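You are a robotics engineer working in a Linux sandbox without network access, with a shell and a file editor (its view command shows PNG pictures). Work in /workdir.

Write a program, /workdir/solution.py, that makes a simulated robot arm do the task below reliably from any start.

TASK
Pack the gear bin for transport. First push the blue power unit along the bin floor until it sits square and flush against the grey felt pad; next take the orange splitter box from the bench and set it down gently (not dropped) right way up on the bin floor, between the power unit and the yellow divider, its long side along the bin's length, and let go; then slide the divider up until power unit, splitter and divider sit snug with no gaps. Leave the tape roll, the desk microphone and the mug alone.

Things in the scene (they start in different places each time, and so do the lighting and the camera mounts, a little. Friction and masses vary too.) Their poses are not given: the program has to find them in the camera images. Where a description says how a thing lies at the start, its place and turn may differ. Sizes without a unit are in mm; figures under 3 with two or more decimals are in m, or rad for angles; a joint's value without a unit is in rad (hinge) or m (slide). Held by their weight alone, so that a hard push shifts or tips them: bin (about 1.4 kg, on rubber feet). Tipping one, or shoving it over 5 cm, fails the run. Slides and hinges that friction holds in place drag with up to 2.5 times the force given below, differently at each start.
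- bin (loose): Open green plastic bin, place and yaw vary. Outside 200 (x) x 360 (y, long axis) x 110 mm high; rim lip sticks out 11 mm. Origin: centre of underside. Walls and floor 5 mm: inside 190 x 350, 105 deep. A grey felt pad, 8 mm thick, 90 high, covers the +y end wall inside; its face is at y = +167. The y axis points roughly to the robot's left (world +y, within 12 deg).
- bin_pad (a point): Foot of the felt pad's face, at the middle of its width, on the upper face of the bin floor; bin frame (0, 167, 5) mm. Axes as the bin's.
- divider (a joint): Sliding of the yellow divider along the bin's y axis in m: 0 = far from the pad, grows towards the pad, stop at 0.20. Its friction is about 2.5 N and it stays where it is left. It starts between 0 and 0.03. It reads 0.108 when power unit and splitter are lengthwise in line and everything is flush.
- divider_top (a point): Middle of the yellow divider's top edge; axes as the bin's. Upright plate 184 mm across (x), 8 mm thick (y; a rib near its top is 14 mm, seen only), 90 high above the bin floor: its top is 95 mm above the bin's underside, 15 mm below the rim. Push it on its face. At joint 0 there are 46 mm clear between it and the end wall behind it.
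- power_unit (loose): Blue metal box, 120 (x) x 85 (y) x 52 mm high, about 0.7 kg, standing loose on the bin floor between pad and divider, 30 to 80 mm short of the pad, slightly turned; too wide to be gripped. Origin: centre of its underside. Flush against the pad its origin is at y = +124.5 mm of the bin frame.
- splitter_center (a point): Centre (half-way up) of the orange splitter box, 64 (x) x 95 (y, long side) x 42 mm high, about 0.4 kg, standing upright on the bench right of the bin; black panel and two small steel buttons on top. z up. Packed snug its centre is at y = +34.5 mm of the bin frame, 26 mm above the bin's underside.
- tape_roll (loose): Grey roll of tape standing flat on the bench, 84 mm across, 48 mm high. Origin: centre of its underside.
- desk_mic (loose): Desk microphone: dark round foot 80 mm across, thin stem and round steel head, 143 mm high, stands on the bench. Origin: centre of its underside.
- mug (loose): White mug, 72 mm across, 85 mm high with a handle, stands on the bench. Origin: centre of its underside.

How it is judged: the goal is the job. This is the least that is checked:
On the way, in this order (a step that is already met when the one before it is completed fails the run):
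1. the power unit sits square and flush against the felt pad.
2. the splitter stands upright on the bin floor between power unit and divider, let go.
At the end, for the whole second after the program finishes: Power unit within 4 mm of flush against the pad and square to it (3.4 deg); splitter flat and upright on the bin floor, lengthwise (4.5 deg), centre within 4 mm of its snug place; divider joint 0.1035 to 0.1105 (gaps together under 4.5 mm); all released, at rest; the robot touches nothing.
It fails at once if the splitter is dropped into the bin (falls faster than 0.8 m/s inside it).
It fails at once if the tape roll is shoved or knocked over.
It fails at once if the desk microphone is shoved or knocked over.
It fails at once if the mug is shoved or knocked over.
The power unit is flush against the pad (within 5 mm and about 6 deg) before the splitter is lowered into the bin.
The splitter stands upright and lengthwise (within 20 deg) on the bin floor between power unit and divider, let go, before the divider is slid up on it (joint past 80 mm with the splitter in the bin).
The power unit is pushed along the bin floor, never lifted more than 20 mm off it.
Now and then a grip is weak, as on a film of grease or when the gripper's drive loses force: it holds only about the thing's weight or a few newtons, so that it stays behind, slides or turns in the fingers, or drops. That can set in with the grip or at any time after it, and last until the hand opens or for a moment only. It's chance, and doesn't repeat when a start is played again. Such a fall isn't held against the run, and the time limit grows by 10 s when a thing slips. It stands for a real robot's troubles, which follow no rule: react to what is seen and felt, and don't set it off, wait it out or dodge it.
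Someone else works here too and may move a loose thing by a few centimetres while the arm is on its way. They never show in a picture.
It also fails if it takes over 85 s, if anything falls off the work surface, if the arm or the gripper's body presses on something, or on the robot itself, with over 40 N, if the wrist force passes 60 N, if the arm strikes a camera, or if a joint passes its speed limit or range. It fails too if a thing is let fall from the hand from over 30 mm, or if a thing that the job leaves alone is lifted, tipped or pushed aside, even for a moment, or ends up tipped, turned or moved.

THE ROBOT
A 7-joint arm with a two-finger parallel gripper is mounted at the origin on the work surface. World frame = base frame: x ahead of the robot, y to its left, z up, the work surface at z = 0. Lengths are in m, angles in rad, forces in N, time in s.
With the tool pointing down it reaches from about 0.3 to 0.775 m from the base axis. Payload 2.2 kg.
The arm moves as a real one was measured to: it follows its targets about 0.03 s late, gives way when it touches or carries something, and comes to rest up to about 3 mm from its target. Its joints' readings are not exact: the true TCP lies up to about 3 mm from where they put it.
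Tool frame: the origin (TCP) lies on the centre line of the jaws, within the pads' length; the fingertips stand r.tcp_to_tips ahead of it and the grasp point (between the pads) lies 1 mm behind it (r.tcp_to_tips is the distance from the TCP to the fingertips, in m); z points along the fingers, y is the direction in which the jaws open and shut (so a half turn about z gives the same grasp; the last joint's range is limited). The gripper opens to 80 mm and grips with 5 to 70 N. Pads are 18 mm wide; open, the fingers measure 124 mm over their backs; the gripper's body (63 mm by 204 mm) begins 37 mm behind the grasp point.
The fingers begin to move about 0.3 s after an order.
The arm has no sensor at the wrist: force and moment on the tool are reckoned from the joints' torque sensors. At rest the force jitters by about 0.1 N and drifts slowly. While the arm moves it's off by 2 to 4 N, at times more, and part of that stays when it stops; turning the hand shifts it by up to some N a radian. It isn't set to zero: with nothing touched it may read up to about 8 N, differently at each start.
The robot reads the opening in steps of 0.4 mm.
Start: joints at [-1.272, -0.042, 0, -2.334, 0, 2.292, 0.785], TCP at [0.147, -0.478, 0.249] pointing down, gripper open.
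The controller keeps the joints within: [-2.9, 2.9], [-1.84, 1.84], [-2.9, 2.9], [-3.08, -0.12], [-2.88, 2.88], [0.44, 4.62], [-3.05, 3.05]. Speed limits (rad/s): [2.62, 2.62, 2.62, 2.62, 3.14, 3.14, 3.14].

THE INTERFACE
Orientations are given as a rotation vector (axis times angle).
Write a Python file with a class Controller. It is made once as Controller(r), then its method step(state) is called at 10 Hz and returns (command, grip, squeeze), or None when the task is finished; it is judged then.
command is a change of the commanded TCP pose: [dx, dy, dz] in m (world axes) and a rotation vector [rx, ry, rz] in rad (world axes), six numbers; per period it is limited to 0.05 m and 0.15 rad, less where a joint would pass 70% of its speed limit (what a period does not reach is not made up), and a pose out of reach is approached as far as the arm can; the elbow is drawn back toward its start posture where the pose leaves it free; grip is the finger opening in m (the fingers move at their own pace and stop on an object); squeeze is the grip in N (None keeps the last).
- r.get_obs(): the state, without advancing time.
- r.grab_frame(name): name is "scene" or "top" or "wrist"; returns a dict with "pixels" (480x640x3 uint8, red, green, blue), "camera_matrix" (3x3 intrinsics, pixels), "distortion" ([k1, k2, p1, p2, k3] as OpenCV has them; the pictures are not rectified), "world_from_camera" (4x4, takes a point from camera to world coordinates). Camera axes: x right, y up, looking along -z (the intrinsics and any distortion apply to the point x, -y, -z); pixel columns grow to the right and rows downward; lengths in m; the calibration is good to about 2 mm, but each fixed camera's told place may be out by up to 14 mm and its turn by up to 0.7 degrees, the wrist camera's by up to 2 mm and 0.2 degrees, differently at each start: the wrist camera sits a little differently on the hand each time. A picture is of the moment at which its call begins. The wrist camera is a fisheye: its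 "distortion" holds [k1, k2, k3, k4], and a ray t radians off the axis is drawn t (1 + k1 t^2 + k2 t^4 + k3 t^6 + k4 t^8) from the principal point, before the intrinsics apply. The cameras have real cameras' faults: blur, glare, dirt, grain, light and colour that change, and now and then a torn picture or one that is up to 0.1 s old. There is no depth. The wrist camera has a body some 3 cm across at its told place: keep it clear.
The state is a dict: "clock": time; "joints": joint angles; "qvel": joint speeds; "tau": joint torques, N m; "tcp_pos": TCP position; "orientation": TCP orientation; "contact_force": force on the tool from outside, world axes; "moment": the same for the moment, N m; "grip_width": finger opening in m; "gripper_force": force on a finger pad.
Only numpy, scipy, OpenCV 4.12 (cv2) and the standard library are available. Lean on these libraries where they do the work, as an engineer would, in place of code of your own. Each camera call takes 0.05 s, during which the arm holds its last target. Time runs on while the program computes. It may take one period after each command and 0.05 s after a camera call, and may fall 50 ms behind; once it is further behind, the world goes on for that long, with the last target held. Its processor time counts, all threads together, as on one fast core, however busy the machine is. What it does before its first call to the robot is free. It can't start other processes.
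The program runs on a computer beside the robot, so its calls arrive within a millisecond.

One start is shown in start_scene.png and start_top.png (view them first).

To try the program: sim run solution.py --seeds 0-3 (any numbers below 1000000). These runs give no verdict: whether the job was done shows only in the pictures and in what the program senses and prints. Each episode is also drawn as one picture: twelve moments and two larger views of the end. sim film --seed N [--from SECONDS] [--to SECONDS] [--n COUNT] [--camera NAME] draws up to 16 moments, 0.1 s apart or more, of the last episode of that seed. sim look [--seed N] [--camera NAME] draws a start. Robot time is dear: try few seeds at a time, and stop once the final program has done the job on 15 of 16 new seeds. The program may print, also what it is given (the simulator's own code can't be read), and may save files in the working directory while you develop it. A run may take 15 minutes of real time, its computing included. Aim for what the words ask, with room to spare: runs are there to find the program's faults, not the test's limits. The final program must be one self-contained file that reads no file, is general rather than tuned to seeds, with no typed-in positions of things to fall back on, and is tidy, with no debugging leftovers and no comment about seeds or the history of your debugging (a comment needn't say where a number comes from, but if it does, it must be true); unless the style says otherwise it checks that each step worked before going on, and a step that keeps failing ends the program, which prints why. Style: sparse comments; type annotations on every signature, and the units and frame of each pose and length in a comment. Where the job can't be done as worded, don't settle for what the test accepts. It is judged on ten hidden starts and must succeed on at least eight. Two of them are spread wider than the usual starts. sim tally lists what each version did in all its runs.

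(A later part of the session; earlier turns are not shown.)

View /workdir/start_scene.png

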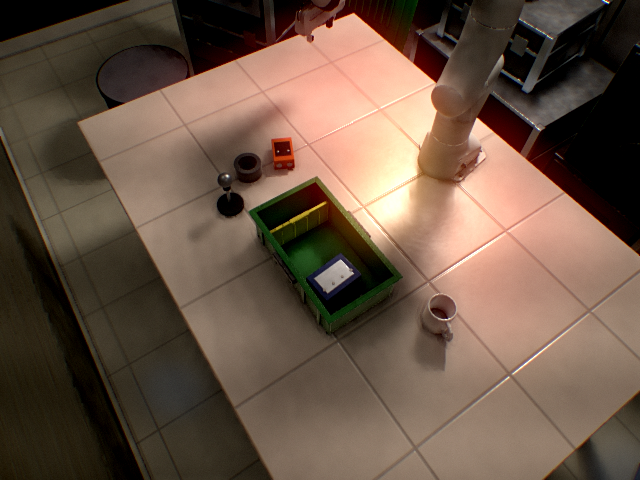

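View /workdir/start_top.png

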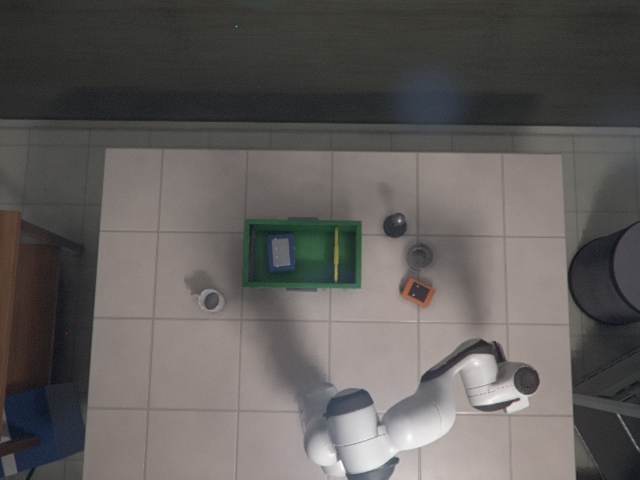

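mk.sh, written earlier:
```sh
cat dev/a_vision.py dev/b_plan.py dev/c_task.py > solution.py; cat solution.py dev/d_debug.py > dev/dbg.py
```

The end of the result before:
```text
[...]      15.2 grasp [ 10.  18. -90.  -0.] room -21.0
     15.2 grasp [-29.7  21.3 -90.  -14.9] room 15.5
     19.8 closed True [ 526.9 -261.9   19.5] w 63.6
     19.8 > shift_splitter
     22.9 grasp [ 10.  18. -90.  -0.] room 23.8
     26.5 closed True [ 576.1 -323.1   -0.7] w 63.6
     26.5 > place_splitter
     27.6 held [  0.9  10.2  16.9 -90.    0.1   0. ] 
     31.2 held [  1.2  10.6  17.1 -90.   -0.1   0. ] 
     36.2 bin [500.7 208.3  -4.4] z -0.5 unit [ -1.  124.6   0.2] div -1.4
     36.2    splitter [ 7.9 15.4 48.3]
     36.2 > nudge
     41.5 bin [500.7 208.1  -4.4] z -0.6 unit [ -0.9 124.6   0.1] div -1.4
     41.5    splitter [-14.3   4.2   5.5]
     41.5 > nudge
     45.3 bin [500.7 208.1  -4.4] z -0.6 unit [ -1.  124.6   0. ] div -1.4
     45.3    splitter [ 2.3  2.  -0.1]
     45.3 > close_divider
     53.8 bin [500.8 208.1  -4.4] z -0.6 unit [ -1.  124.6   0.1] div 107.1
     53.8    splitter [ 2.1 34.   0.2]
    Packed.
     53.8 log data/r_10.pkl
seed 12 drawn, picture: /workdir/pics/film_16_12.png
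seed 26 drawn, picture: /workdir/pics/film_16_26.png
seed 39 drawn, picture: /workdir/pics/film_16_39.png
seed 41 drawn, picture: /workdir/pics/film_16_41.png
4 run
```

```bash
cd /workdir; python3 dev/f.py 12 6.8 12;  python3 dev/f.py 11 9.8 11.5; cat > dev/t6.py <<'E'
import sys,pickle;sys.path.insert(0,'.')
from solution import *
np.set_printoptions(precision=1,suppress=True,linewidth=170)
b=block(UNIT_SIZE-.001)
for n in sys.argv[1:]:
  L=pickle.load(open(f'data/r_{n}.pkl','rb'));print(n)
  for i,(t,cam,f,bl,B,S,at) in enumerate(L['frames']):
    if cam!='wrist':continue
    v=View(f,bl);p=hand_coordinates(np.linalg.inv(B)@at)
    if abs(p[1])<.1 and abs(p[3])<.2:
        if t<4: B=v.locate(BIN,B,.06,.15).at
        o=[]
        for sh in(Shape((0,-1,1),b),Shape((-.5,-.5,1),b),Shape((-.5,-.5,1),b[1::2])):
            u=v.locate(sh,B@pose(0,.08,FLOOR_Z),.07,.45);o+=[planar(np.linalg.inv(B)@u.at)*[1e3,1e3,57.3],round(u.support,2)]
        print(i,round(t,1),*o)
E
python3 dev/t6.py 5 6 9 10 11 12
```

```text
6.8 [ 5.5 30.7 48. ] [-0.3 -2.4  0.8] [ 2.3 -1.7  1.1] w50.2 1
6.9 [ 5.5 32.2 48. ] [-0.3 -2.8  0.8] [ 2.5 -1.7  1.1] w50.2 1
7.0 [ 5.5 33.6 48. ] [-0.2 -3.   0.8] [ 3.  -1.2  1.2] w50.2 1
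7.1 [ 5.5 35.  48. ] [-0.2 -2.9  0.8] [ 2.9 -1.2  1.2] w50.2 1
7.2 [ 5.5 36.4 48. ] [-0.2 -2.7  0.8] [ 2.5 -1.3  0.9] w50.2 1
7.3 [ 5.5 37.8 48. ] [-0.2 -2.8  0.8] [ 1.6 -1.7  1.1] w50.2 1
7.4 [ 5.5 39.2 48. ] [-0.2 -2.9  0.8] [ 1.8 -1.8  1.2] w50.2 1
7.5 [ 5.5 40.6 48. ] [-0.3 -3.8  0.8] [ 1.3 -4.1  1.7] w49.8 2
7.6 [ 5.5 42.  48. ] [-0.5 -4.8  0.8] [ 1.  -5.   2.3] w49.8 2
7.7 [ 5.5 43.4 48. ] [-0.8 -5.2  0.8] [-0.1 -5.6  2.2] w49.8 3
7.8 [ 5.5 44.8 48. ] [-1.  -5.5  0.8] [-0.1 -6.7  3. ] w49.8 4
7.9 [ 5.5 42.6 48. ] [-0.9 -3.6  0.9] [-0.8 -4.   2.4] w49.8 2
8.0 [ 5.5 38.6 48. ] [-0.5 -0.2  0.9] [1.4 0.  0.8] w50.2 0
8.1 [ 5.5 36.4 48. ] [ 0.6 -0.4  0.9] [1.8 1.1 0.4] w50.2 0
8.2 [ 5.5 36.4 54.8] [ 1.2 -1.9 -4.7] [ 1.3  0.9 -2. ] w50.2 0
8.3 [ 5.5 36.4 69.7] [ 2.8 -0.8 -8.8] [ 1.2  0.2 -3. ] w50.2 0
8.4 [ 5.5 36.4 84.6] [ 3.  -0.6 -4.1] [ 1.9  1.2 -0.3] w50.2 0
8.5 [ 5.5 36.4 91.4] [ 1.6 -0.8  3.2] [2.4 2.3 0.5] w50.2 0
8.6 [ 5.1 29.9 91.5] [-0.3  2.8  2.9] [0.6 3.2 0.5] w50.2 0
8.7 [ 4.1 13.7 91.6] [-0.3  7.2 -1.6] [ 0.8  4.9 -0.4] w50.2 0
8.8 [ 2.7 -7.4 91.7] [ 2.1  4.4 -2.4] [ 1.8  2.  -0.5] w50.2 0
8.9 [  1.4 -28.4  91.9] [ 2.8 -0.4 -0.8] [ 1.7  1.5 -0.1] w43.8 0
9.0 [  0.4 -44.6  92. ] [ 1.4 -2.1 -0.3] [1.6 1.1 0.6] w34.4 0
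9.1 [ -0.  -51.1  92. ] [ 0.9 -4.2 -0.5] [2.2 0.5 0.9] w24.5 0
9.2 [ -0.  -51.1  92. ] [ 0.8 -3.8 -0.3] [2.4 0.3 1.1] w20.5 0
9.3 [ -0.  -53.4  89.8] [0.1 1.  1.6] [2.2 1.8 1.4] w20.1 0
9.4 [  0.  -58.6  85. ] [-0.6  2.5  3.8] [1.3 1.5 0.3] w20.1 0
9.5 [  0.  -63.8  80.2] [-0.3  0.2  2.5] [2.1 0.5 0.2] w20.1 0
9.6 [  0.  -66.1  78. ] [-0.1 -2.  -0.3] [ 1.6  0.9 -0.1] w20.1 0
9.7 [  0.  -70.1  78. ] [ 0.2  1.  -0.8] [1.  1.7 0.2] w20.1 0
9.8 [  0.  -74.1  78. ] [ 0.9  1.5 -0.2] [ 1.6  1.8 -0.1] w20.1 0
9.9 [  0.  -78.1  78. ] [ 0.9  1.  -0.3] [1.3 5.8 0.1] w20.1 3
10.0 [ -0.  -82.1  78. ] [ 0.8  4.6 -0.3] [ 2.   7.6 -0.5] w19.8 3
10.1 [  0.  -86.1  78. ] [ 0.8  5.6 -0.3] [ 2.2  7.9 -1.2] w19.8 3
10.2 [  0.  -89.9  78. ] [ 0.9  3.9 -0.3] [ 2.4  8.  -1. ] w19.8 3
10.3 [  0. -92.  78.] [ 0.9  2.6 -0.3] [ 2.9  7.5 -1.6] w19.8 3
10.4 [  0.  -93.4  78. ] [ 0.9  3.5 -0.3] [ 2.5  7.7 -1.2] w19.8 3
10.5 [ -0.  -94.8  78. ] [ 0.9  4.2 -0.3] [ 2.4  7.7 -1.1] w19.8 3
10.6 [ -0.  -96.2  78. ] [ 0.9  3.8 -0.3] [ 2.4  7.9 -1.3] w19.8 3
10.7 [ -0.  -97.6  78. ] [ 0.9  3.5 -0.3] [ 2.1  7.1 -0.9] w19.8 3
10.8 [ -0. -99.  78.] [ 0.9  3.6 -0.3] [ 2.   6.9 -0.3] w19.8 3
10.9 [  -0.  -100.4   78. ] [ 0.9  4.7 -0.2] [ 1.8  8.6 -0.4] w19.8 4
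11.0 [  -0.  -101.8   78. ] [ 0.9  6.  -0.2] [ 1.7  9.5 -0.6] w19.8 4
11.1 [  -0.  -103.2   78. ] [ 0.8  6.1 -0.2] [ 1.4  9.6 -0.6] w19.8 4
11.2 [  -0.  -104.6   78. ] [ 0.7  5.3 -0.2] [ 1.4  8.2 -0.9] w19.8 4
11.3 [  -0. -106.   78.] [ 0.7  5.1 -0.2] [ 1.   8.2 -0.4] w19.8 4
11.4 [  -0.  -107.4   78. ] [ 0.7  5.5 -0.2] [ 1.3  8.7 -0.2] w19.8 4
11.5 [  -0.  -108.8   78. ] [ 0.7  5.8 -0.2] [1.4 9.3 0.1] w19.8 4
11.6 [  -0.  -106.5   78. ] [ 0.7  3.  -0.2] [1.4 7.5 0.2] w19.8 3
11.7 [  -0.  -102.2   78. ] [ 0.6 -0.9 -0.2] [1.1 2.  0.6] w20.1 0
11.8 [  -0. -100.   78.] [ 0.6 -2.3 -0.2] [1.3 0.7 0.3] w20.1 0
11.9 [ -0.  -95.3  81.6] [ 1.  -3.6 -2.7] [ 1.2  0.6 -0.1] w20.1 0

9.8 [  0.  -75.1  78. ] [-1.3 -2.5 -0.7] [ 0.4 -1.6  0.2] w20.1 0
9.9 [  0.  -79.1  78. ] [-0.6  0.8 -0.9] [-0.   0.7  0.6] w20.1 0
10.0 [  0.  -83.1  78. ] [ 0.2  1.3 -0.1] [ 0.3 -0.6  0.5] w20.1 0
10.1 [  0.  -86.5  78. ] [-0.1  0.4 -0.1] [ 0.8  2.8 -0.3] w20.1 2
10.2 [  0.  -88.5  78. ] [-0.1  2.3 -0. ] [0.5 3.1 0.3] w20.1 2
10.3 [  0.  -90.6  78. ] [-0.1  3.9 -0. ] [0.8 4.4 0.1] w19.8 2
10.4 [  0.  -92.5  78. ] [-0.1  3.9  0. ] [ 0.9  4.5 -0.1] w19.8 2
10.5 [  0.  -93.9  78. ] [-0.1  3.   0. ] [0.7 4.2 0.2] w19.8 2
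10.6 [  0.  -95.3  78. ] [-0.1  3.2  0. ] [0.5 4.7 0.3] w19.8 2
10.7 [ -0.  -96.7  78. ] [-0.1  3.7  0. ] [0.4 4.8 0.4] w19.8 2
10.8 [ -0.  -98.1  78. ] [-0.1  3.6  0. ] [1.1 4.6 0.2] w19.8 2
10.9 [  0.  -99.5  78. ] [-0.1  3.7  0. ] [1.2 5.7 0.8] w19.8 3
11.0 [   0.  -100.9   78. ] [-0.1  5.   0. ] [1.3 6.8 0.5] w19.8 3
11.1 [  -0.  -102.3   78. ] [-0.1  6.3  0.1] [0.9 7.7 0.6] w19.8 4
11.2 [ -0.  -99.9  78. ] [-0.2  3.7  0.1] [1.2 6.1 0.8] w19.8 3
11.3 [ -0.  -95.4  78. ] [-0.1 -0.3  0.1] [ 0.6 -0.2  1.2] w20.1 1
11.4 [ -0. -93.  78.] [-0.1 -2.   0.1] [ 0.8 -1.7  1. ] w20.1 0

5
2 3.9 [-12.3  66.4  -5.2] 0.97 [-12.3  66.4  -5.2] 0.91 [-12.3  66.3  -5.2] 0.7
3 5.3 [-16.7  67.6  -5.5] 0.91 [-16.6  67.4  -5.5] 0.93 [-12.7  67.1  -4.9] 0.85
4 11.8 [-16.3 124.   -0.1] 1.0 [-16.3 124.   -0.1] 1.0 [-16.3 124.   -0.1] 0.71
13 34.8 [-16.5 124.6  -0. ] 0.87 [-16.5 124.5  -0. ] 0.89 [-16.5 124.6  -0.1] 0.75
14 39.9 [-16.9 124.    0.1] 0.87 [-16.9 124.    0.1] 0.87 [-16.9 115.5   0.1] 0.59
15 43.8 [-17.  124.2   0.2] 0.88 [-17.  124.1   0.1] 0.89 [-16.9 115.8   0. ] 0.58
16 52.6 [-16.8 123.9   0. ] 0.76 [-16.8 123.9   0. ] 0.75 [-16.8 124.    0.1] 0.75
6
2 3.5 [ 3.2 63.8 -4.9] 0.92 [ 3.3 63.7 -4.9] 0.84 [ 3.2 63.2 -4.9] 0.82
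3 4.9 [ 0.1 64.7 -5.4] 0.86 [ 0.2 64.5 -5.4] 0.86 [ 3.5 64.2 -5. ] 0.77
4 11.7 [  0.  128.7  -0.1] 1.0 [  0.  128.6  -0.1] 1.0 [  0.  128.7  -0.1] 0.72
13 34.2 [ -0.7 124.6  -0.1] 0.87 [ -0.7 124.6  -0.1] 0.88 [ -0.7 124.7  -0.1] 0.73
14 39.4 [ -1.1 124.1   0. ] 0.88 [ -1.1 124.1   0. ] 0.89 [ -1.  124.2   0.1] 0.73
15 43.2 [ -1.1 124.2   0. ] 0.89 [ -1.1 124.2   0. ] 0.9 [ -1.1 124.3   0. ] 0.72
16 52.1 [ -1.  124.1   0. ] 0.77 [ -1.  124.1   0. ] 0.78 [ -1.  124.2   0.1] 0.75
9
2 3.1 [ 9.4 72.2 -5. ] 1.0 [ 9.3 72.1 -5. ] 0.84 [ 9.3 71.6 -5. ] 0.98
3 4.6 [ 4.8 75.  -5.4] 0.91 [ 4.8 74.8 -5.4] 0.91 [ 9.  74.3 -4.9] 0.9
4 9.1 [  5.  124.9  -0.1] 0.96 [  5.  125.   -0.1] 1.0 [  4.9 125.   -0.2] 0.7
13 30.8 [  4.9 124.8  -0.1] 0.84 [  4.9 124.9  -0.1] 0.93 [  4.9 125.   -0.1] 0.74
14 35.8 [  4.6 124.5  -0. ] 0.87 [  4.6 124.5  -0. ] 0.94 [  4.6 124.5  -0.1] 0.7
15 39.7 [  4.6 124.4   0. ] 0.89 [  4.6 124.5   0. ] 1.0 [  4.6 124.6  -0. ] 0.71
16 48.1 [  4.6 124.5   0.1] 0.82 [  4.6 124.5   0. ] 0.84 [  4.6 124.6  -0.1] 0.86
10
2 3.6 [ 2.5 84.  -4.1] 1.0 [ 2.5 84.  -4.2] 0.98 [ 2.5 83.9 -4.1] 0.75
3 5.0 [-2.4 86.2 -4.7] 0.88 [-2.4 86.2 -4.6] 0.84 [ 1.8 85.7 -4.3] 0.79
4 12.7 [ -0.6 123.6  -0.2] 1.0 [ -0.6 123.6  -0.2] 1.0 [ -0.6 123.7  -0.2] 0.7
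13 36.2 [ -0.6 124.7  -0.1] 0.92 [ -0.6 124.7  -0.1] 0.94 [ -0.6 124.8   0. ] 0.75
14 41.5 [ -1.  124.4  -0. ] 0.9 [ -0.9 124.4   0. ] 0.95 [ -0.9 124.4   0.1] 0.76
15 45.3 [ -0.9 124.5   0. ] 0.96 [ -0.9 124.5   0. ] 0.97 [ -0.9 124.5   0. ] 0.75
16 53.8 [ -0.9 124.4   0. ] 0.84 [ -0.9 124.4   0. ] 0.85 [ -0.9 124.5   0.1] 0.8
11
2 3.5 [10.5 62.6  1.5] 1.0 [10.6 62.7  1.5] 1.0 [10.6 62.3  1.5] 0.72
3 5.0 [10.3 64.6  1.4] 0.96 [10.3 64.4  1.4] 1.0 [10.3 64.4  1.5] 0.86
4 12.7 [ 12.2 124.2  -0.1] 0.96 [ 12.2 124.2  -0.1] 1.0 [ 12.2 124.2  -0.1] 0.7
10 27.7 [ 12.1 125.1   0. ] 0.79 [ 12.2 125.1  -0. ] 0.95 [ 12.2 125.1  -0.1] 0.72
11 32.7 [ 12.  124.7  -0.1] 0.79 [ 12.  124.7  -0.2] 0.97 [ 12.  124.7  -0.2] 0.71
12 36.5 [ 12.  124.8  -0.1] 0.89 [ 12.  124.8  -0.1] 1.0 [ 12.  124.8  -0.2] 0.72
13 45.6 [ 12.1 124.7  -0.1] 0.7 [ 12.1 124.7  -0.1] 0.85 [ 12.1 124.7  -0.2] 0.82
14 52.7 [ 12.  124.8  -0.1] 0.75 [ 12.  124.9  -0.1] 0.85 [ 12.  124.8  -0.1] 0.81
15 59.8 [ 12.  124.8  -0. ] 0.75 [ 12.  124.9  -0.1] 0.85 [ 12.  124.8  -0.1] 0.81
12
2 3.2 [-4.3 56.  -5.7] 1.0 [-4.4 56.  -5.8] 1.0 [-4.5 55.7 -5.8] 1.0
3 4.7 [-10.   59.7  -6.2] 0.86 [-9.9 59.6 -6.2] 0.84 [-5.6 59.  -5.8] 0.77
4 13.1 [ -9.3 116.7  -0.1] 0.85 [ -9.4 116.8  -0.2] 0.87 [ -9.4 116.8   0. ] 0.77
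13 35.2 [ -9.6 124.7  -0.1] 0.71 [ -9.5 124.7  -0.1] 0.74 [ -9.5 124.6   0. ] 0.75
14 40.7 [ -9.8 124.7   0.1] 0.66 [ -9.8 124.7   0.1] 0.79 [ -9.8 124.5   0.1] 0.75
15 44.9 [ -9.8 124.6  -0. ] 0.7 [ -9.7 124.7   0.1] 0.84 [ -9.7 124.5   0.2] 0.75
16 53.9 [ -9.9 126.3  -0.2] 0.61 [ -9.9 126.3  -0.1] 0.74 [ -9.9 126.1  -0. ] 0.79
17 60.5 [ -9.9 124.5  -0.1] 0.57 [ -9.8 124.6  -0. ] 0.71 [ -9.8 124.4   0.1] 0.76
18 67.0 [ -9.8 124.7  -0. ] 0.57 [ -9.8 124.6  -0. ] 0.7 [ -9.8 124.5   0.1] 0.76
```

```bash
cd /workdir; PYTHONPATH=dev python3 - <<'E'
from sub import *
sub('dev/a_vision.py',("UNIT_TOP = Shape((0.0, -1.0, 1.0), block(UNIT_SIZE - BEVEL)[1::2])","UNIT = Shape((-0.5, -0.5, 1.0), block(UNIT_SIZE - BEVEL))"))
sub('dev/c_task.py',("UNIT_TOP","UNIT"),
("x, y, turn = planned = self.unit","x, y, turn = self.unit"),
("            self.unit = self.in_bin(fit.at)\n            if np.linalg.norm((self.unit - planned) * [1, 1, 0.06]) < 0.005:","            if np.linalg.norm((self.in_bin(fit.at) - self.unit) * [0.5, 1, 0.06]) < 0.007:"),
("home = self.divider_face - self.divider + back\n        yield from arm.press(self.bin @ hand(0, home, 0.078), 0.04, 9.0)",
 "home = self.divider_face - self.divider + back + 0.002\n        yield from arm.press(self.bin @ hand(0, home, 0.081), 0.04, 12.0, beyond=0.0, sink=0.007)"),
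("hand(0, start, 0.078)","hand(0, start, 0.081)"),
("z: float = 0.076)","z: float = 0.081)"),("0.06, 18.0)","0.06, 18.0, sink=0.008)"),
("SPLITTER.points)).max() > 0.009","SPLITTER.points)[:, 2]).max() > 0.008"),
)
sub('dev/b_plan.py',
("def press(self, goal: Array, speed: float, limit: float) -> Steps:","def press(self, goal: Array, speed: float, limit: float, beyond: float = 0.005,\n              sink: float = 0.0) -> Steps:"),
("more than sliding ever takes.\n","more than sliding ever takes, and the\n        hand goes at most `beyond` (m) past the goal. Once in contact it bears down by `sink` (m),\n        which loads the bin's feet so that they hold.\n"),
("left < -0.005","left < -beyond"),
("        drags = [3.0] * 4\n","        drags, sunk = [3.0] * 4, 0.0\n"),
("            yield from self.send(pose(*pace * PERIOD * way) @ self.target)\n","            down = min(0.002, sink - sunk) if drag > 3.0 else 0.0\n            sunk += down\n            yield from self.send(pose(*pace * PERIOD * way - [0, 0, down]) @ self.target)\n"),
("pose(*-(lag + 0.003) * way) @ self.target","pose(*[0, 0, sunk] - (lag + 0.003) * way) @ self.target"),
)
E
sh dev/mk.sh; sim run dev/dbg.py --seeds 12,16,28,35 | grep -v "tape \[" | tee /tmp/o; n=$(grep -m1 -o "r_[0-9]*" /tmp/o | cut -c3-); t=$(grep -m1 close_div /tmp/o | awk '{print $1}'); python3 dev/f.py $n 9.6 11.3 $(python3 -c "print($t+3,$t+7)")
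```

```text
seed 12: ran (55.06 s, 0.81 s of it while the program computed)
  peaks (forces smoothed over 0.04 s; joint_speed as a share of its limit): {'wrist_N': 12.97, 'joint_speed': 0.61}
  printed:
      3.2 bin [481.1  70.9  -7.3] z 0.6 unit [-4.4 55.9 -5.7] div 18.9
      3.2 > stroke_unit
      8.4 > open_divider
     12.6 bin [481.   71.1  -7.3] z 0.9 unit [ -9.3 124.5  -0. ] div -0.7
     12.6 > pick_splitter
     14.4 grasp [ 10.  18. -90.  -0.] room -3.6
     14.4 grasp [-21.7  21.3 -90.  -14.9] room 12.7
     19.2 closed True [ 500.5 -248.1   -3.9] w 63.6
     19.2 > shift_splitter
     21.6 grasp [ 10.  18. -90.  -0.] room 19.5
     25.7 closed True [ 476.8 -244.8   -3.6] w 63.6
     25.7 > place_splitter
     26.8 held [  0.3   9.5  17.7 -90.   -0.4   0. ] 
     29.4 held [  0.4   3.2  17.9 -90.   -0.7   0. ] 
     34.9 bin [481.1  71.3  -7.4] z 0.8 unit [ -9.8 124.5   0.1] div -1.2
     34.9    splitter [ 7.8 16.9 48.1]
     34.9 > nudge
     40.3 bin [481.1  71.3  -7.4] z 0.8 unit [ -9.8 124.6   0.2] div -1.1
     40.3    splitter [-14.7   5.3   6.3]
     40.3 > nudge
     44.5 bin [481.2  71.3  -7.4] z 0.8 unit [ -9.9 124.6   0.2] div -1.2
     44.5    splitter [ 2.   2.6 -0.1]
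     44.5 > close_divider
     53.6 bin [481.1  71.3  -7.4] z 0.8 unit [ -9.8 124.7  -0. ] div 107.2
     53.6    splitter [ 1.8 34.1  0.3]
    Packed.
     53.6 log data/r_13.pkl
seed 16: ran (53.23 s, 0.92 s of it while the program computed)
  peaks (forces smoothed over 0.04 s; joint_speed as a share of its limit): {'wrist_N': 12.86, 'joint_speed': 0.47}; upsets: ['splitter was moved 20 mm at 4.5 s']
  printed:
      0.0 weak fit bin 0.62 frame 0
      3.8 bin [620.1 171.1  -3.3] z 1.0 unit [ 3.4 45.9  5.1] div 11.1
      3.8 > stroke_unit
      9.0 > open_divider
     12.9 bin [620.1 170.9  -3.4] z 0.9 unit [ 15.6 116.6  -8.3] div -0.2
     12.9 > stroke_unit
     18.4 bin [620.1 170.8  -3.4] z 0.9 unit [ 11.  124.5  -0. ] div -0.2
     18.4 > pick_splitter
     20.3 grasp [  5.  18. -90.  -0.] room 14.1
     24.7 closed True [ 555.3 -116.9   32.8] w 63.6
     24.7 > place_splitter
     25.8 held [ -0.    7.6  20.9 -90.    5.    0. ] 
     28.5 held [  0.1   8.4  20.9 -90.    4.7   0. ] 
     33.7 bin [620.2 171.3  -3.5] z 0.9 unit [ 10.6 124.6   0.1] div -0.8
     33.7    splitter [ 6.3 13.2 48.4]
     33.7 > nudge
     38.6 bin [620.2 171.1  -3.5] z 0.8 unit [ 10.7 124.6   0. ] div -0.7
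     38.6    splitter [-13.4   0.8  12. ]
     38.6 > nudge
     42.6 bin [620.1 171.   -3.5] z 0.8 unit [ 10.7 124.6  -0. ] div -0.7
     42.6    splitter [-0.4 -5.8 -0.2]
     42.6 > close_divider
     51.8 bin [620.2 170.7  -3.5] z 0.7 unit [ 10.6 124.7   0. ] div 107.5
     51.8    splitter [-0.6 34.2  0.3]
    Packed.
     51.8 log data/r_14.pkl
seed 28: ran (53.18 s, 0.48 s of it while the program computed)
  peaks (forces smoothed over 0.04 s; joint_speed as a share of its limit): {'wrist_N': 13.43, 'joint_speed': 0.6}
  printed:
      3.5 bin [481.  116.1 -10.6] z -1.2 unit [-13.3  61.3   6.7] div 21.8
      3.5 > stroke_unit
      8.3 > open_divider
     12.7 bin [480.8 116.3 -10.6] z -1.0 unit [ -1.7 118.2  -6.5] div -0.3
     12.7 > stroke_unit
     18.1 bin [480.8 116.4 -10.6] z -0.9 unit [ -4.9 124.5  -0. ] div -0.3
     18.1 > pick_splitter
     20.0 grasp [ 10.  18. -90.  -0.] room 11.3
     24.4 closed True [ 620.4 -152.    31.5] w 63.6
     24.4 > place_splitter
     25.5 held [ -0.5   9.   17.8 -90.   -0.2   0. ] 
     28.0 held [ -0.4   9.3  17.6 -90.   -0.3   0. ] 
     33.0 bin [480.7 116.5 -10.6] z -1.0 unit [ -5.2 124.6   0.1] div -0.6
     33.0    splitter [ 7.4 17.6 48.1]
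     33.0 > nudge
     38.6 bin [480.7 116.5 -10.6] z -0.9 unit [ -5.1 124.6   0.2] div -0.6
     38.6    splitter [-14.8   6.1   6.2]
     38.6 > nudge
     42.7 bin [480.6 116.5 -10.6] z -1.0 unit [ -5.1 124.6   0.1] div -0.7
     42.7    splitter [ 3.1  3.8 -0. ]
     42.7 > close_divider
     51.8 bin [480.7 116.5 -10.6] z -0.9 unit [ -5.1 124.6   0.1] div 107.8
     51.8    splitter [ 2.9 34.3  0.1]
    Packed.
     51.8 log data/r_15.pkl
seed 35: ran (60.93 s, 0.57 s of it while the program computed)
  peaks (forces smoothed over 0.04 s; joint_speed as a share of its limit): {'wrist_N': 12.17, 'joint_speed': 0.46}; upsets: ['splitter was moved 22 mm at 17.5 s']
  printed:
      3.6 bin [615.6  94.8  10.5] z -1.8 unit [-12.3  44.5   6.1] div 27.8
      3.6 > stroke_unit
      7.5 > open_divider
     11.6 bin [615.6  94.5  10.5] z -1.7 unit [ -0.8 104.6 -11.2] div -1.5
     11.6 > stroke_unit
     16.6 bin [615.4  94.4  10.4] z -1.8 unit [ -9.1 124.3   0.1] div -1.6
     16.6 > pick_splitter
     18.9 grasp [ 10.  18. -90.  -0.] room -0.9
     18.9 grasp [-30.8  26.1 -90.   -7.4] room 13.4
     24.5 closed True [ 542.1 -369.8  -42.5] w 63.6
     24.5 > shift_splitter
     27.7 grasp [ 10.  18. -90.  -0.] room 21.5
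     31.3 closed True [ 505.5 -372.5   -2.2] w 63.6
     31.3 > place_splitter
     32.7 held [  0.5  10.   17.  -90.    0.1   0. ] 
     35.9 held [  0.6  10.2  17.5 -90.    0.2   0. ] 
     41.6 bin [615.5  94.8  10.3] z -1.7 unit [ -9.6 124.4   0.4] div -2.0
     41.6    splitter [ 7.1 15.7 48.7]
     41.6 > nudge
     46.6 bin [615.4  94.7  10.3] z -1.8 unit [ -9.5 124.5   0.3] div -1.9
     46.6    splitter [-16.6   1.8   4.3]
     46.6 > nudge
     50.4 bin [615.4  94.7  10.3] z -1.8 unit [ -9.6 124.5   0.4] div -1.9
     50.4    splitter [ 1.5 -0.   0.5]
     50.4 > close_divider
     59.4 bin [615.5  94.4  10.3] z -1.9 unit [ -9.7 124.5   0.5] div 106.7
     59.4    splitter [ 0.7 33.9  0.2]
    Packed.
     59.4 log data/r_16.pkl
seed 12 drawn, picture: /workdir/pics/film_20_12.png
seed 16 drawn, picture: /workdir/pics/film_20_16.png
seed 28 drawn, picture: /workdir/pics/film_20_28.png
seed 35 drawn, picture: /workdir/pics/film_20_35.png
4 run
9.6 [ -0.  -74.1  81. ] [ 0.9  1.4 -0.4] [1.6 1.2 0.1] w20.1 0
9.7 [ -0.  -78.1  81. ] [ 0.9  1.1 -0.2] [1.7 5.4 0.4] w20.1 3
9.8 [ -0.  -82.1  79. ] [0.9 3.7 1.7] [0.9 6.8 3. ] w19.8 3
9.9 [ -0.  -85.9  77. ] [0.9 5.5 3.5] [-0.9  7.4  8. ] w19.8 4
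10.0 [ -0.  -89.1  75. ] [1.  4.1 5.1] [-0.3  7.1  8.5] w19.8 4
10.1 [ -0.  -90.9  74. ] [1.1 2.7 5.2] [0.9 6.9 7.8] w19.8 4
10.2 [ -0.  -92.3  74. ] [1.2 3.5 4.1] [1.5 7.8 6.9] w19.8 4
10.3 [ -0.  -93.7  74. ] [1.3 4.1 4. ] [0.3 7.9 7.9] w19.8 4
10.4 [ -0.  -95.1  74. ] [1.3 3.8 4. ] [0.3 7.9 7.9] w19.8 4
10.5 [ -0.  -96.5  74. ] [1.4 3.5 3.9] [-0.2  7.2  8.3] w19.8 4
10.6 [ -0.  -97.9  74. ] [1.4 3.7 3.8] [0.5 7.4 7.8] w19.8 4
10.7 [ -0.  -99.3  74. ] [1.4 3.8 3.8] [-0.1  6.9  8.1] w19.8 4
10.8 [ -0.  -97.5  75.8] [1.4 2.  2.1] [0.  6.1 6.5] w19.8 3
10.9 [ -0.  -94.2  79.2] [ 1.3 -1.  -0.9] [ 1.6  1.4 -0.6] w20.1 0
11.0 [ -0.  -92.5  81. ] [ 1.  -2.2 -1.6] [ 0.9  0.7 -0.9] w20.1 0
11.1 [ -0.  -89.2  83.9] [ 1.2 -3.  -1.7] [ 0.8 -0.3 -1.3] w20.1 0
11.2 [ -0.  -83.2  89.1] [ 1.1 -3.8 -2.8] [ 1.5 -1.5 -1.3] w20.1 0

47.6 [   0.  -152.2   83.7] [-1.1  0.1  1.2] [3.2 1.9 0.6] w50.2 0
47.7 [   0.  -152.2   81. ] [-0.7  0.1 -0.5] [2.9 1.8 0. ] w50.2 0
47.8 [   0.  -152.2   81. ] [-0.2  0.1 -0.9] [2.6 1.4 0.9] w50.2 0
47.9 [   0.  -146.2   81. ] [ 0.4 -3.6 -0.6] [2.6 0.6 0.7] w50.2 0
48.0 [   0.  -140.2   81. ] [ 0.5 -2.3 -0.7] [ 2.8  1.6 -0.3] w50.2 0
48.1 [   0.  -134.2   81. ] [ 0.6 -2.  -0.7] [ 1.5 -2.7  0.2] w50.2 3
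48.2 [   0.  -128.2   79. ] [ 0.5 -6.3  1.3] [ 1.9 -5.   2.1] w50.2 3
48.3 [   0.  -122.2   77. ] [ 0.5 -6.8  3. ] [ 1.1 -3.6  5.8] w50.2 3
48.4 [   0.  -116.2   75. ] [ 0.5 -4.9  4. ] [ 2.6 -3.3  6.5] w50.2 3
48.5 [   0.  -110.2   73. ] [ 0.5 -4.7  3.5] [ 3.3 -4.5  5.9] w50.2 3
48.6 [   0.  -104.2   73. ] [ 0.5 -5.6  1.7] [ 2.4 -3.3  6. ] w50.2 3
48.7 [  0.  -98.2  73. ] [ 0.5 -5.7  1.8] [ 4.  -3.6  3.8] w50.2 3
48.8 [  0.  -92.2  73. ] [ 0.5 -5.3  1.7] [ 3.3 -3.8  3.9] w50.2 3
48.9 [  0.  -86.2  73. ] [ 0.5 -5.3  1.7] [ 3.  -4.1  4.5] w50.2 3
49.0 [  0.  -80.2  73. ] [ 0.4 -5.5  1.7] [ 2.  -4.   4.9] w50.2 3
49.1 [  0.  -74.2  73. ] [ 0.4 -5.5  1.7] [ 2.7 -3.9  4. ] w50.2 3
49.2 [  0.  -68.2  73. ] [ 0.4 -5.4  1.7] [ 3.1 -3.4  4. ] w50.2 3
49.3 [  0.  -62.2  73. ] [ 0.4 -5.4  1.7] [ 2.6 -3.3  4.6] w50.2 3
49.4 [  0.  -56.2  73. ] [ 0.3 -5.4  1.7] [ 3.  -5.   4.5] w50.2 5
49.5 [  0.  -50.2  73. ] [ 0.3 -6.2  1.8] [ 2.4 -4.4  3.5] w50.2 3
49.6 [  0.  -44.2  73. ] [ 0.3 -6.4  1.8] [ 1.5 -4.5  3.8] w50.2 3
49.7 [  0.  -39.5  73. ] [ 0.3 -5.2  1.8] [ 1.8 -4.4  4.6] w50.2 3
49.8 [  0.  -36.6  73. ] [ 0.3 -4.4  1.8] [ 2.1 -4.   5. ] w50.2 3
49.9 [  0.  -34.8  73. ] [ 0.3 -4.7  1.8] [ 1.9 -4.8  4.5] w50.2 3
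50.0 [  0.  -33.4  73. ] [ 0.3 -5.2  1.8] [ 1.8 -5.3  4.5] w50.2 3
50.1 [  0. -32.  73.] [ 0.3 -5.2  1.8] [ 1.8 -4.8  3.6] w50.2 3
50.2 [  0.  -30.6  73. ] [ 0.3 -4.9  1.8] [ 1.7 -4.1  3.6] w50.2 3
50.3 [  0.  -29.2  73. ] [ 0.3 -4.9  1.8] [ 1.6 -4.   3.8] w50.2 3
50.4 [  0.  -27.8  73. ] [ 0.2 -5.1  1.8] [ 1.6 -4.2  4. ] w50.2 3
50.5 [  0.  -26.4  73. ] [ 0.2 -5.1  1.8] [ 1.5 -4.5  4.1] w50.2 3
50.6 [  0. -25.  73.] [ 0.2 -5.3  1.8] [ 1.8 -7.4  4. ] w50.2 5
50.7 [  0.  -23.6  73. ] [ 0.2 -6.7  1.8] [ 1.  -8.3  4.2] w50.2 5
50.8 [  0.  -22.2  73. ] [ 0.2 -8.   1.8] [  0.8 -10.4   4.5] w50.2 6
50.9 [  0.  -23.3  73.8] [ 0.2 -6.9  1. ] [ 0.8 -8.9  4. ] w50.2 6
51.0 [  0.  -26.1  75.8] [ 0.3 -4.4 -0.9] [ 1.1 -5.3  0.9] w50.2 4
51.1 [  0.  -29.3  78.2] [ 0.3 -1.3 -3. ] [ 2.  -1.  -3.2] w50.2 1
51.2 [  0.  -32.1  80.2] [ 0.9  1.3 -2.9] [ 2.5  2.2 -1.5] w50.2 0
51.3 [  0.  -33.2  81. ] [ 1.4  1.4 -0.3] [2.6 2.6 0.1] w50.2 0
51.4 [  0.  -33.2  87. ] [ 1.2  0.3 -3.7] [ 2.4  2.6 -2.1] w50.2 0
51.5 [  0.  -33.2 100.1] [ 2.   0.3 -8.1] [ 2.9  3.3 -2.3] w50.2 0
```

```bash
cd /workdir; PYTHONPATH=dev python3 - <<'E'
from sub import *
sub('dev/c_task.py',("""            gap = max(UNIT_FACE_Y - face, 0.02)
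            x = np.clip(x - np.clip(0.007 * turn / gap, -0.02, 0.02), -0.045, 0.045)
""","""            if UNIT_FACE_Y - face < 0.02:  # a corner is at the pad: push on the side that lags
                x -= np.clip(0.2 * turn, -0.02, 0.02)
            x = np.clip(x + 0.003, -0.045, 0.045)
"""))
E
sh dev/mk.sh; cat > dev/run.sh <<'E'
sim run ${2:-dev/dbg.py} --seeds $1 > /tmp/o 2>&1; cat /tmp/o >> dev/all.log
grep -v -E "tape \[|drawn|printed:|> (nudge|pick_spl|place_spl|open_div|close_div|stroke_unit)" /tmp/o | sed 's/peaks (.*limit): //'
E
sh dev/run.sh 100-107
```

```text
seed 100: ran (48.79 s, 0.59 s of it while the program computed)
  {'wrist_N': 10.66, 'joint_speed': 0.63}
      3.1 bin [477.   82.9 -10.4] z -0.5 unit [14.3 74.9  6.2] div 23.8
     12.6 bin [476.9  83.3 -10.4] z -0.1 unit [ 18.6 124.7  -0.1] div -0.3
     14.7 grasp [ 10.  18. -90.  -0.] room 26.6
     19.4 closed True [ 474.4 -235.3  -22.5] w 63.6
     20.5 held [ -0.    9.4  17.7 -90.    0.7   0. ] 
     23.2 held [  0.3   9.9  17.6 -90.   -0.1   0. ] 
     28.6 bin [477.   83.5 -10.4] z -0.2 unit [ 18.4 124.8  -0.2] div -0.7
     28.6    splitter [ 7.4 16.  48. ]
     34.1 bin [477.   83.5 -10.4] z -0.1 unit [ 18.4 124.9  -0.2] div -0.7
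     34.1    splitter [-14.1   3.7   8.1]
     38.3 bin [476.9  83.4 -10.4] z -0.2 unit [ 18.4 124.9  -0.1] div -0.7
     38.3    splitter [ 0.8 -0.5  0. ]
     47.4 bin [477.   83.5 -10.4] z -0.1 unit [ 18.4 124.9  -0.1] div 107.9
     47.4    splitter [ 0.6 34.6  0.1]
    Packed.
     47.4 log data/r_19.pkl
seed 101: ran (47.64 s, 0.44 s of it while the program computed)
  {'wrist_N': 13.25, 'joint_speed': 0.48}
      0.0 weak fit bin 0.50 frame 0
      3.5 bin [575.  128.6   2.4] z 0.2 unit [-6.1 91.  -2. ] div 24.1
     12.2 bin [575.  128.4   2.4] z 0.3 unit [ -6.  124.6  -0.1] div -0.5
     14.4 grasp [  5.  18. -90.  -0.] room 12.0
     19.3 closed True [ 517.  -254.6   -0.5] w 63.6
     20.4 held [  0.3   8.   17.9 -90.    0.1   0. ] 
     23.4 held [  0.5   8.5  17.5 -90.   -0.3   0. ] 
     28.5 bin [575.  128.7   2.3] z 0.3 unit [ -6.4 124.7   0.1] div -1.0
     28.5    splitter [ 5.8 13.3 48.2]
     33.6 bin [575.  128.6   2.3] z 0.2 unit [ -6.4 124.7  -0. ] div -1.0
     33.6    splitter [-13.3   1.9  11.6]
     37.6 bin [574.9 128.6   2.3] z 0.2 unit [ -6.3 124.8   0.1] div -1.0
     37.6    splitter [ 0.2 -3.9  0.3]
     46.3 bin [575.  128.4   2.3] z 0.1 unit [ -6.3 124.7   0.1] div 107.5
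     46.3    splitter [ 0.  34.3  0.2]
    Packed.
     46.3 log data/r_17.pkl
seed 102: ran (49.13 s, 0.53 s of it while the program computed)
  {'wrist_N': 14.0, 'joint_speed': 0.68}; upsets: ['splitter was moved 26 mm at 14.2 s']
      3.4 bin [446.7  86.5  -4.5] z -2.5 unit [ 5.7 68.   0.9] div 16.8
     12.9 bin [446.5  86.5  -4.5] z -2.2 unit [  7.2 124.6  -0.1] div -0.3
     15.2 grasp [  5.  18. -90.  -0.] room 9.2
     20.2 closed True [ 543.5 -317.4  -15.5] w 63.6
     21.6 held [ -0.1   4.8  17.7 -90.    0.1   0. ] 
     24.0 held [  0.1   5.4  17.7 -90.   -0.6   0. ] 
     28.8 bin [446.6  86.6  -4.4] z -2.1 unit [  7.  124.8  -0.1] div -0.5
     28.8    splitter [ 4.3 15.  47.8]
     34.3 bin [446.6  86.6  -4.4] z -2.1 unit [  7.  124.8  -0.1] div -0.5
     34.3    splitter [-16.2   3.4   8. ]
     38.6 bin [446.6  86.6  -4.4] z -2.1 unit [  7.  124.8  -0.1] div -0.5
     38.6    splitter [ 3.1 -0.1 -0. ]
     47.7 bin [446.6  86.6  -4.4] z -2.1 unit [  7.  124.8  -0.1] div 108.1
     47.7    splitter [ 3.2 34.6  0.1]
    Packed.
     47.7 log data/r_18.pkl
seed 103: ran (48.22 s, 0.62 s of it while the program computed)
  {'wrist_N': 9.7, 'joint_speed': 0.61}; upsets: ['splitter was moved 18 mm at 13.9 s']
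      3.4 bin [495.7 104.5   8.3] z -0.7 unit [10.6 49.4  2.4] div 11.7
     12.8 bin [495.6 104.6   8.3] z -0.4 unit [ 12.3 124.5  -0.1] div -0.5
     14.8 grasp [ 10.  18. -90.  -0.] room 23.0
     19.5 closed True [ 551.2 -331.2   13.1] w 63.6
     20.9 held [  1.1   9.8  17.6 -90.   -0.1   0. ] 
     23.9 held [  1.    9.9  17.5 -90.   -0.2   0. ] 
     29.1 bin [495.5 104.6   8.3] z -0.4 unit [ 12.3 124.8  -0. ] div -0.5
     29.1    splitter [ 8.  14.7 48.4]
     34.2 bin [495.5 104.6   8.3] z -0.4 unit [ 12.3 124.8  -0. ] div -0.5
     34.2    splitter [-12.7   1.7   6.8]
     38.0 bin [495.5 104.6   8.3] z -0.4 unit [ 12.3 124.8  -0.1] div -0.6
     38.0    splitter [ 1.2 -1.5 -0.1]
     46.7 bin [495.5 105.2   8.3] z -0.4 unit [ 12.2 124.7  -0.1] div 107.9
     46.7    splitter [ 1.  34.5  0.2]
    Packed.
     46.7 log data/r_20.pkl
seed 104: ran (49.37 s, 0.67 s of it while the program computed)
  {'wrist_N': 13.56, 'joint_speed': 0.47}
      0.0 weak fit bin 0.50 frame 0
      3.7 bin [625.2 135.5  -8.4] z 0.1 unit [-3.6 82.5 -1.4] div 14.3
     12.4 bin [625.2 135.3  -8.4] z 0.2 unit [ -3.3 124.5   0. ] div -0.5
     14.7 grasp [ 10.  18. -90.  -0.] room 44.5
     19.9 closed True [ 554.8 -320.9  -16.7] w 63.6
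     21.2 held [ -0.5   9.7  17.4 -90.    0.    0. ] 
     24.5 held [ -0.1  10.   17.7 -90.   -0.4   0. ] 
     29.8 bin [625.3 135.6  -8.4] z 0.3 unit [ -3.7 124.4   0. ] div -1.0
     29.8    splitter [ 6.8 15.6 47.9]
     34.8 bin [625.2 135.4  -8.4] z 0.2 unit [ -3.6 124.6  -0. ] div -0.9
     34.8    splitter [-15.    4.7   8.7]
     38.8 bin [625.3 135.4  -8.4] z 0.2 unit [ -3.6 124.6  -0. ] div -0.9
     38.8    splitter [0.1 0.1 0.3]
     48.0 bin [625.3 135.1  -8.4] z 0.0 unit [ -3.7 124.5   0. ] div 107.4
     48.0    splitter [-0.2 34.3  0.2]
    Packed.
     48.0 log data/r_21.pkl
seed 105: ran (50.61 s, 0.41 s of it while the program computed)
  {'wrist_N': 11.08, 'joint_speed': 0.48}; upsets: ['splitter was moved 29 mm at 16.3 s']
      3.8 bin [596.7 163.6   0.5] z -0.3 unit [-3.1 54.2  0.7] div 20.5
     13.0 bin [596.7 163.2   0.5] z -0.1 unit [ -1.5 124.2  -0. ] div -1.2
     15.8 grasp [ 10.  18. -90.  -0.] room 69.6
     20.6 closed True [ 562.8 -406.9   21. ] w 63.6
     22.0 held [  1.8  10.   17.2 -90.    0.    0. ] 
     25.7 held [  1.9  10.4  16.8 -90.   -0.1   0. ] 
     31.2 bin [596.8 163.5   0.3] z -0.1 unit [ -2.  124.2   0.1] div -2.0
     31.2    splitter [ 7.5 14.4 48.3]
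     36.2 bin [596.8 163.3   0.3] z -0.1 unit [ -2.1 124.3   0. ] div -1.9
     36.2    splitter [-12.4   4.    9.1]
     40.0 bin [596.7 163.3   0.4] z -0.1 unit [ -1.9 124.3   0.1] div -1.8
     40.0    splitter [2.  0.2 0.6]
     49.2 bin [596.8 163.1   0.4] z -0.3 unit [ -2.  124.2   0.1] div 106.7
     49.2    splitter [ 1.4 34.2  0.1]
    Packed.
     49.2 log data/r_23.pkl
seed 106: ran (48.9 s, 0.7 s of it while the program computed)
  {'wrist_N': 11.65, 'joint_speed': 0.55}
      3.2 bin [512.4  62.1  -0.8] z 0.1 unit [13.9 51.8 -4.6] div 20.4
     12.9 bin [512.3  62.3  -0.8] z 0.3 unit [ 11.1 124.7   0.1] div -0.9
     15.1 grasp [ 10.  18. -90.  -0.] room 15.3
     20.5 closed True [ 612.4 -295.4  -27.2] w 63.6
     21.6 held [  0.7   9.8  17.8 -90.   -0.1   0. ] 
     24.5 held [  0.7   6.7  17.3 -90.   -0.    0. ] 
     29.6 bin [512.3  62.5  -0.8] z 0.3 unit [ 10.8 124.7   0.1] div -1.4
     29.6    splitter [ 7.8 15.7 48.3]
     35.0 bin [512.3  62.5  -0.8] z 0.3 unit [ 10.8 124.7   0.1] div -1.4
     35.0    splitter [-14.3   4.1   4.7]
     38.8 bin [512.2  62.5  -0.8] z 0.2 unit [ 10.9 124.6  -0. ] div -1.4
     38.8    splitter [ 1.5  2.2 -0.4]
     47.4 bin [512.3  62.6  -0.8] z 0.2 unit [ 10.7 124.7   0. ] div 107.2
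     47.4    splitter [ 1.3 34.2  0.1]
    Packed.
     47.4 log data/r_22.pkl
seed 107: ran (48.52 s, 0.42 s of it while the program computed)
  {'wrist_N': 9.93, 'joint_speed': 0.51}
      0.0 weak fit bin 0.53 frame 0
      3.1 bin [558.9  46.1   5.7] z -0.9 unit [-0.1 48.7  7.3] div 26.2
     12.8 bin [558.7  46.1   5.7] z -0.8 unit [  4.  124.6   0. ] div -0.6
     15.1 grasp [ 10.  18. -90.  -0.] room 21.1
     20.0 closed True [ 463.2 -368.2   -2.3] w 63.6
     21.4 held [  0.6   9.2  18.2 -90.   -0.2   0. ] 
     24.4 held [  0.9   9.6  18.  -90.   -0.4   0. ] 
     29.6 bin [558.6  46.3   5.6] z -0.7 unit [  3.6 124.5   0.1] div -0.8
     29.6    splitter [ 7.6 16.2 48.3]
     34.7 bin [558.6  46.3   5.6] z -0.7 unit [  3.7 124.5   0.1] div -0.8
     34.7    splitter [-14.6   3.3   4.8]
     38.5 bin [558.5  46.2   5.6] z -0.7 unit [  3.7 124.5   0.1] div -0.8
     38.5    splitter [2.1 1.4 0.2]
     47.1 bin [558.5  46.1   5.6] z -0.8 unit [  3.7 124.5   0.1] div 107.4
     47.1    splitter [ 2.  34.2  0.1]
    Packed.
     47.1 log data/r_24.pkl
8 run
```

```bash
cd /workdir; PYTHONPATH=dev python3 - <<'E'
from sub import *
sub('dev/a_vision.py',("            support = np.sum(np.abs(result.fun) * plan.scale < 0.0015) / visible.sum()","            support = np.sum(np.abs(result.fun) * plan.scale < tolerance) / visible.sum()"),
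("        support = 0.0\n","        support, tolerance = 0.0, max(0.0015, 0.0025 * (plan.eye[2] - plan.z))\n"))
E
sh dev/mk.sh
cat > dev/clr.py <<'E'
import sys,pickle;sys.path.insert(0,'.')
from solution import *
def face(lo,hi,n=.004): return np.array(list(product(*[np.arange(a,b+1e-6,n) for a,b in zip(lo,hi)])))
wall=np.vstack([face((s*.095,-.175,.06),(s*.095,.175,.11),.005) for s in(-1,1)]+[face((-.095,s*.175,.11),(.095,s*.175,.11)) for s in(-1,1)]+[face((-.095,.167,.06),(.095,.167,.096))]+[face((s*.103,-.175,.11),(s*.103,.175,.11)) for s in(-1,1)])
for n in sys.argv[1:]:
  L=pickle.load(open(f'data/r_{n}.pkl','rb'));r={}
  for st,tg,B in L['states']:
    T=pose(*st['tcp_pos']);T[:3,:3]=Rotation.from_rotvec(st['orientation']).as_matrix();T=np.linalg.inv(B)@T@pose(z=.008)
    if st['clock']<4 or T[2,3]>.12 or abs(T[1,3])>.2: continue
    l=apply(np.linalg.inv(T),wall);w=st['grip_width']/2
    for k,c,h in(('cam',(.07,.007,-.093),(0,0,0)),('body',(0,0,-.092),(.0315,.102,.046)),('fing',(0,0,-.023),(.0105,w+.015,.023))):
        d=np.linalg.norm(np.maximum(abs(l-c)-h,0),axis=1).min()
        r[k]=min(r.get(k,(9,0)),(round(float(d)*1e3,1),round(st['clock'],1)))
  print(n,r,'q7 %.2f %.2f'%(min(s[0]['joints'][6] for s in L['states']),max(s[0]['joints'][6] for s in L['states'])))
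E
python3 dev/clr.py 13 14 15 16 17 18 19 20 21 22 23 24
cat > dev/e_drop.py <<'E'

_step3 = Controller.step
_D = {'t': None, 'n': 0, 'k': 0}
def _step4(s, st):
    r = _step3(s, st)
    if r is None: return r
    p = np.linalg.inv(s.bin) @ s.arm.at
    if _D['t'] is None and s.arm.carrying and (COND):
        _D['t'] = st['clock']; print(_t(), 'EMULATED DROP ordered at', p[:3, 3] * 1e3)
    if _D['t'] is not None and _D['k'] < 3:
        _D['k'] += 1
        return r[0], 0.068, r[2]
    return r
Controller.step = _step4
E
cat > dev/drop.sh <<'E'
(cat dev/dbg.py; sed "s/COND/$2/" dev/e_drop.py) > dev/drop.py; sh dev/run.sh $1 dev/drop.py | grep -v " bin \["
E
sh dev/drop.sh 100,103 "p[2,3]>0.10"; sh dev/drop.sh 104,106 "p[1,3]>-0.08"
```

```text
13 {'cam': (9, 0), 'body': (1.5, 32.4), 'fing': (9, 0)} q7 -0.84 1.98
14 {'cam': (9, 0), 'body': (1.0, 31.6), 'fing': (9, 0)} q7 -0.64 1.92
15 {'cam': (9, 0), 'body': (1.5, 31.0), 'fing': (9, 0)} q7 -0.68 2.01
16 {'cam': (9, 0), 'body': (2.0, 39.1), 'fing': (9, 0)} q7 -1.00 2.28
17 {'cam': (9, 0), 'body': (0.5, 26.4), 'fing': (9, 0)} q7 -0.83 1.90
18 {'cam': (9, 0), 'body': (1.7, 27.0), 'fing': (9, 0)} q7 -0.89 2.09
19 {'cam': (9, 0), 'body': (1.3, 26.1), 'fing': (9, 0)} q7 -0.76 2.30
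20 {'cam': (9, 0), 'body': (1.5, 27.1), 'fing': (9, 0)} q7 -1.02 1.68
21 {'cam': (9, 0), 'body': (1.6, 27.7), 'fing': (9, 0)} q7 -0.61 2.13
22 {'cam': (9, 0), 'body': (2.0, 27.5), 'fing': (9, 0)} q7 -0.94 2.38
23 {'cam': (9, 0), 'body': (1.8, 28.7), 'fing': (9, 0)} q7 -0.73 1.88
24 {'cam': (9, 0), 'body': (1.9, 27.6), 'fing': (9, 0)} q7 -1.03 1.73
seed 100: ran (61.6 s, 0.7 s of it while the program computed)
  {'wrist_N': 10.65, 'joint_speed': 0.63}
     14.7 grasp [ 10.  18. -90.  -0.] room 26.6
     19.7 closed True [ 474.4 -235.3  -22.5] w 63.6
     20.4 EMULATED DROP ordered at [  58.9 -304.3  113.9]
     20.8 held [  0.8   9.2  20.6 -90.    0.9   0. ] 
     21.2 MOVE STOPPED [ 0.4 -2.5 -1. ] 0.0474
     21.6 MOVE STOPPED [ 0.3 -2.1 -0.5] 0.007505
     21.8 MOVE STOPPED [ 0.7 -1.8 -1. ] 0.000395
     21.9 > find_fallen
     28.1 grasp [ 10.  18. -90.  -0.] room 50.4
     32.3 closed True [ 453.8 -216.8   -8.4] w 63.6
     33.4 held [ -0.1  10.3  18.  -90.    0.4   0. ] 
     35.9 held [  0.2  10.7  17.8 -90.   -0.2   0. ] 
     41.3    splitter [ 7.8 15.5 48.1]
     46.8    splitter [-13.4   2.9   8.4]
     51.1    splitter [ 0.6 -1.1  0. ]
     60.1    splitter [ 0.6 34.6  0.1]
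    Packed.
     60.1 log data/r_26.pkl
seed 103: ran (55.75 s, 0.4 s of it while the program computed)
  {'wrist_N': 9.0, 'joint_speed': 0.61}; upsets: ['splitter was moved 18 mm at 13.9 s']
     14.9 grasp [ 10.  18. -90.  -0.] room 23.1
     19.4 closed True [ 551.2 -331.2   13.1] w 63.6
     20.1 EMULATED DROP ordered at [  -7.8 -430.7  100.7]
     20.8 held [ -0.  10.  18. -90.  -0.   0.] NOFIT
     21.0 MOVE STOPPED [ 0.8 -1.3  1.9] 0.0474
     21.2 > find_fallen
     22.9 grasp [  5.  18. -90.  -0.] room 17.2
     27.2 closed True [ 555.8 -305.3  -12. ] w 63.6
     28.6 held [  1.1   4.7  17.8 -90.   -0.2   0. ] 
     31.6 held [  1.1   4.8  17.9 -90.   -0.6   0. ] 
     36.8    splitter [ 4.4 14.9 48.2]
     41.9    splitter [-16.7   1.9   6.6]
     45.8    splitter [ 1.2 -1.2 -0.1]
     54.3    splitter [ 1.  34.5  0.2]
    Packed.
     54.3 log data/r_25.pkl
2 run
seed 104: ran (49.21 s, 0.76 s of it while the program computed)
  {'wrist_N': 13.23, 'joint_speed': 0.47}
     14.7 grasp [ 10.  18. -90.  -0.] room 44.4
     20.0 closed True [ 554.8 -320.8  -16.7] w 63.6
     21.3 held [ -0.3   9.7  17.8 -90.    0.2   0. ] 
     22.7 EMULATED DROP ordered at [ -2.5 -73.4 175.5]
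     23.8 > find_fallen
     26.4    splitter [-10.6  18.2  47. ]
     30.5    splitter [-4.  24.4 32.6]
     34.8    splitter [-19.9  19.2   6.3]
     38.7    splitter [ 0.2 16.1 -0. ]
     47.8    splitter [-0.  34.4 -0. ]
    Packed.
     47.8 log data/r_28.pkl
seed 106: ran (28.13 s, 0.48 s of it while the program computed)
  {'wrist_N': 10.88, 'joint_speed': 0.55}
     15.2 grasp [ 10.  18. -90.  -0.] room 15.3
     20.6 closed True [ 612.4 -295.5  -27.2] w 63.6
     21.7 held [  0.7   9.8  17.8 -90.   -0.1   0. ] 
     22.7 EMULATED DROP ordered at [ 31.2 -79.5 145.1]
     23.8 > find_fallen
     26.7    splitter [-39.   19.7  61. ]
    Stopped: the fingers cannot get beside the splitter to turn it.
     26.7 log data/r_27.pkl
2 run
```

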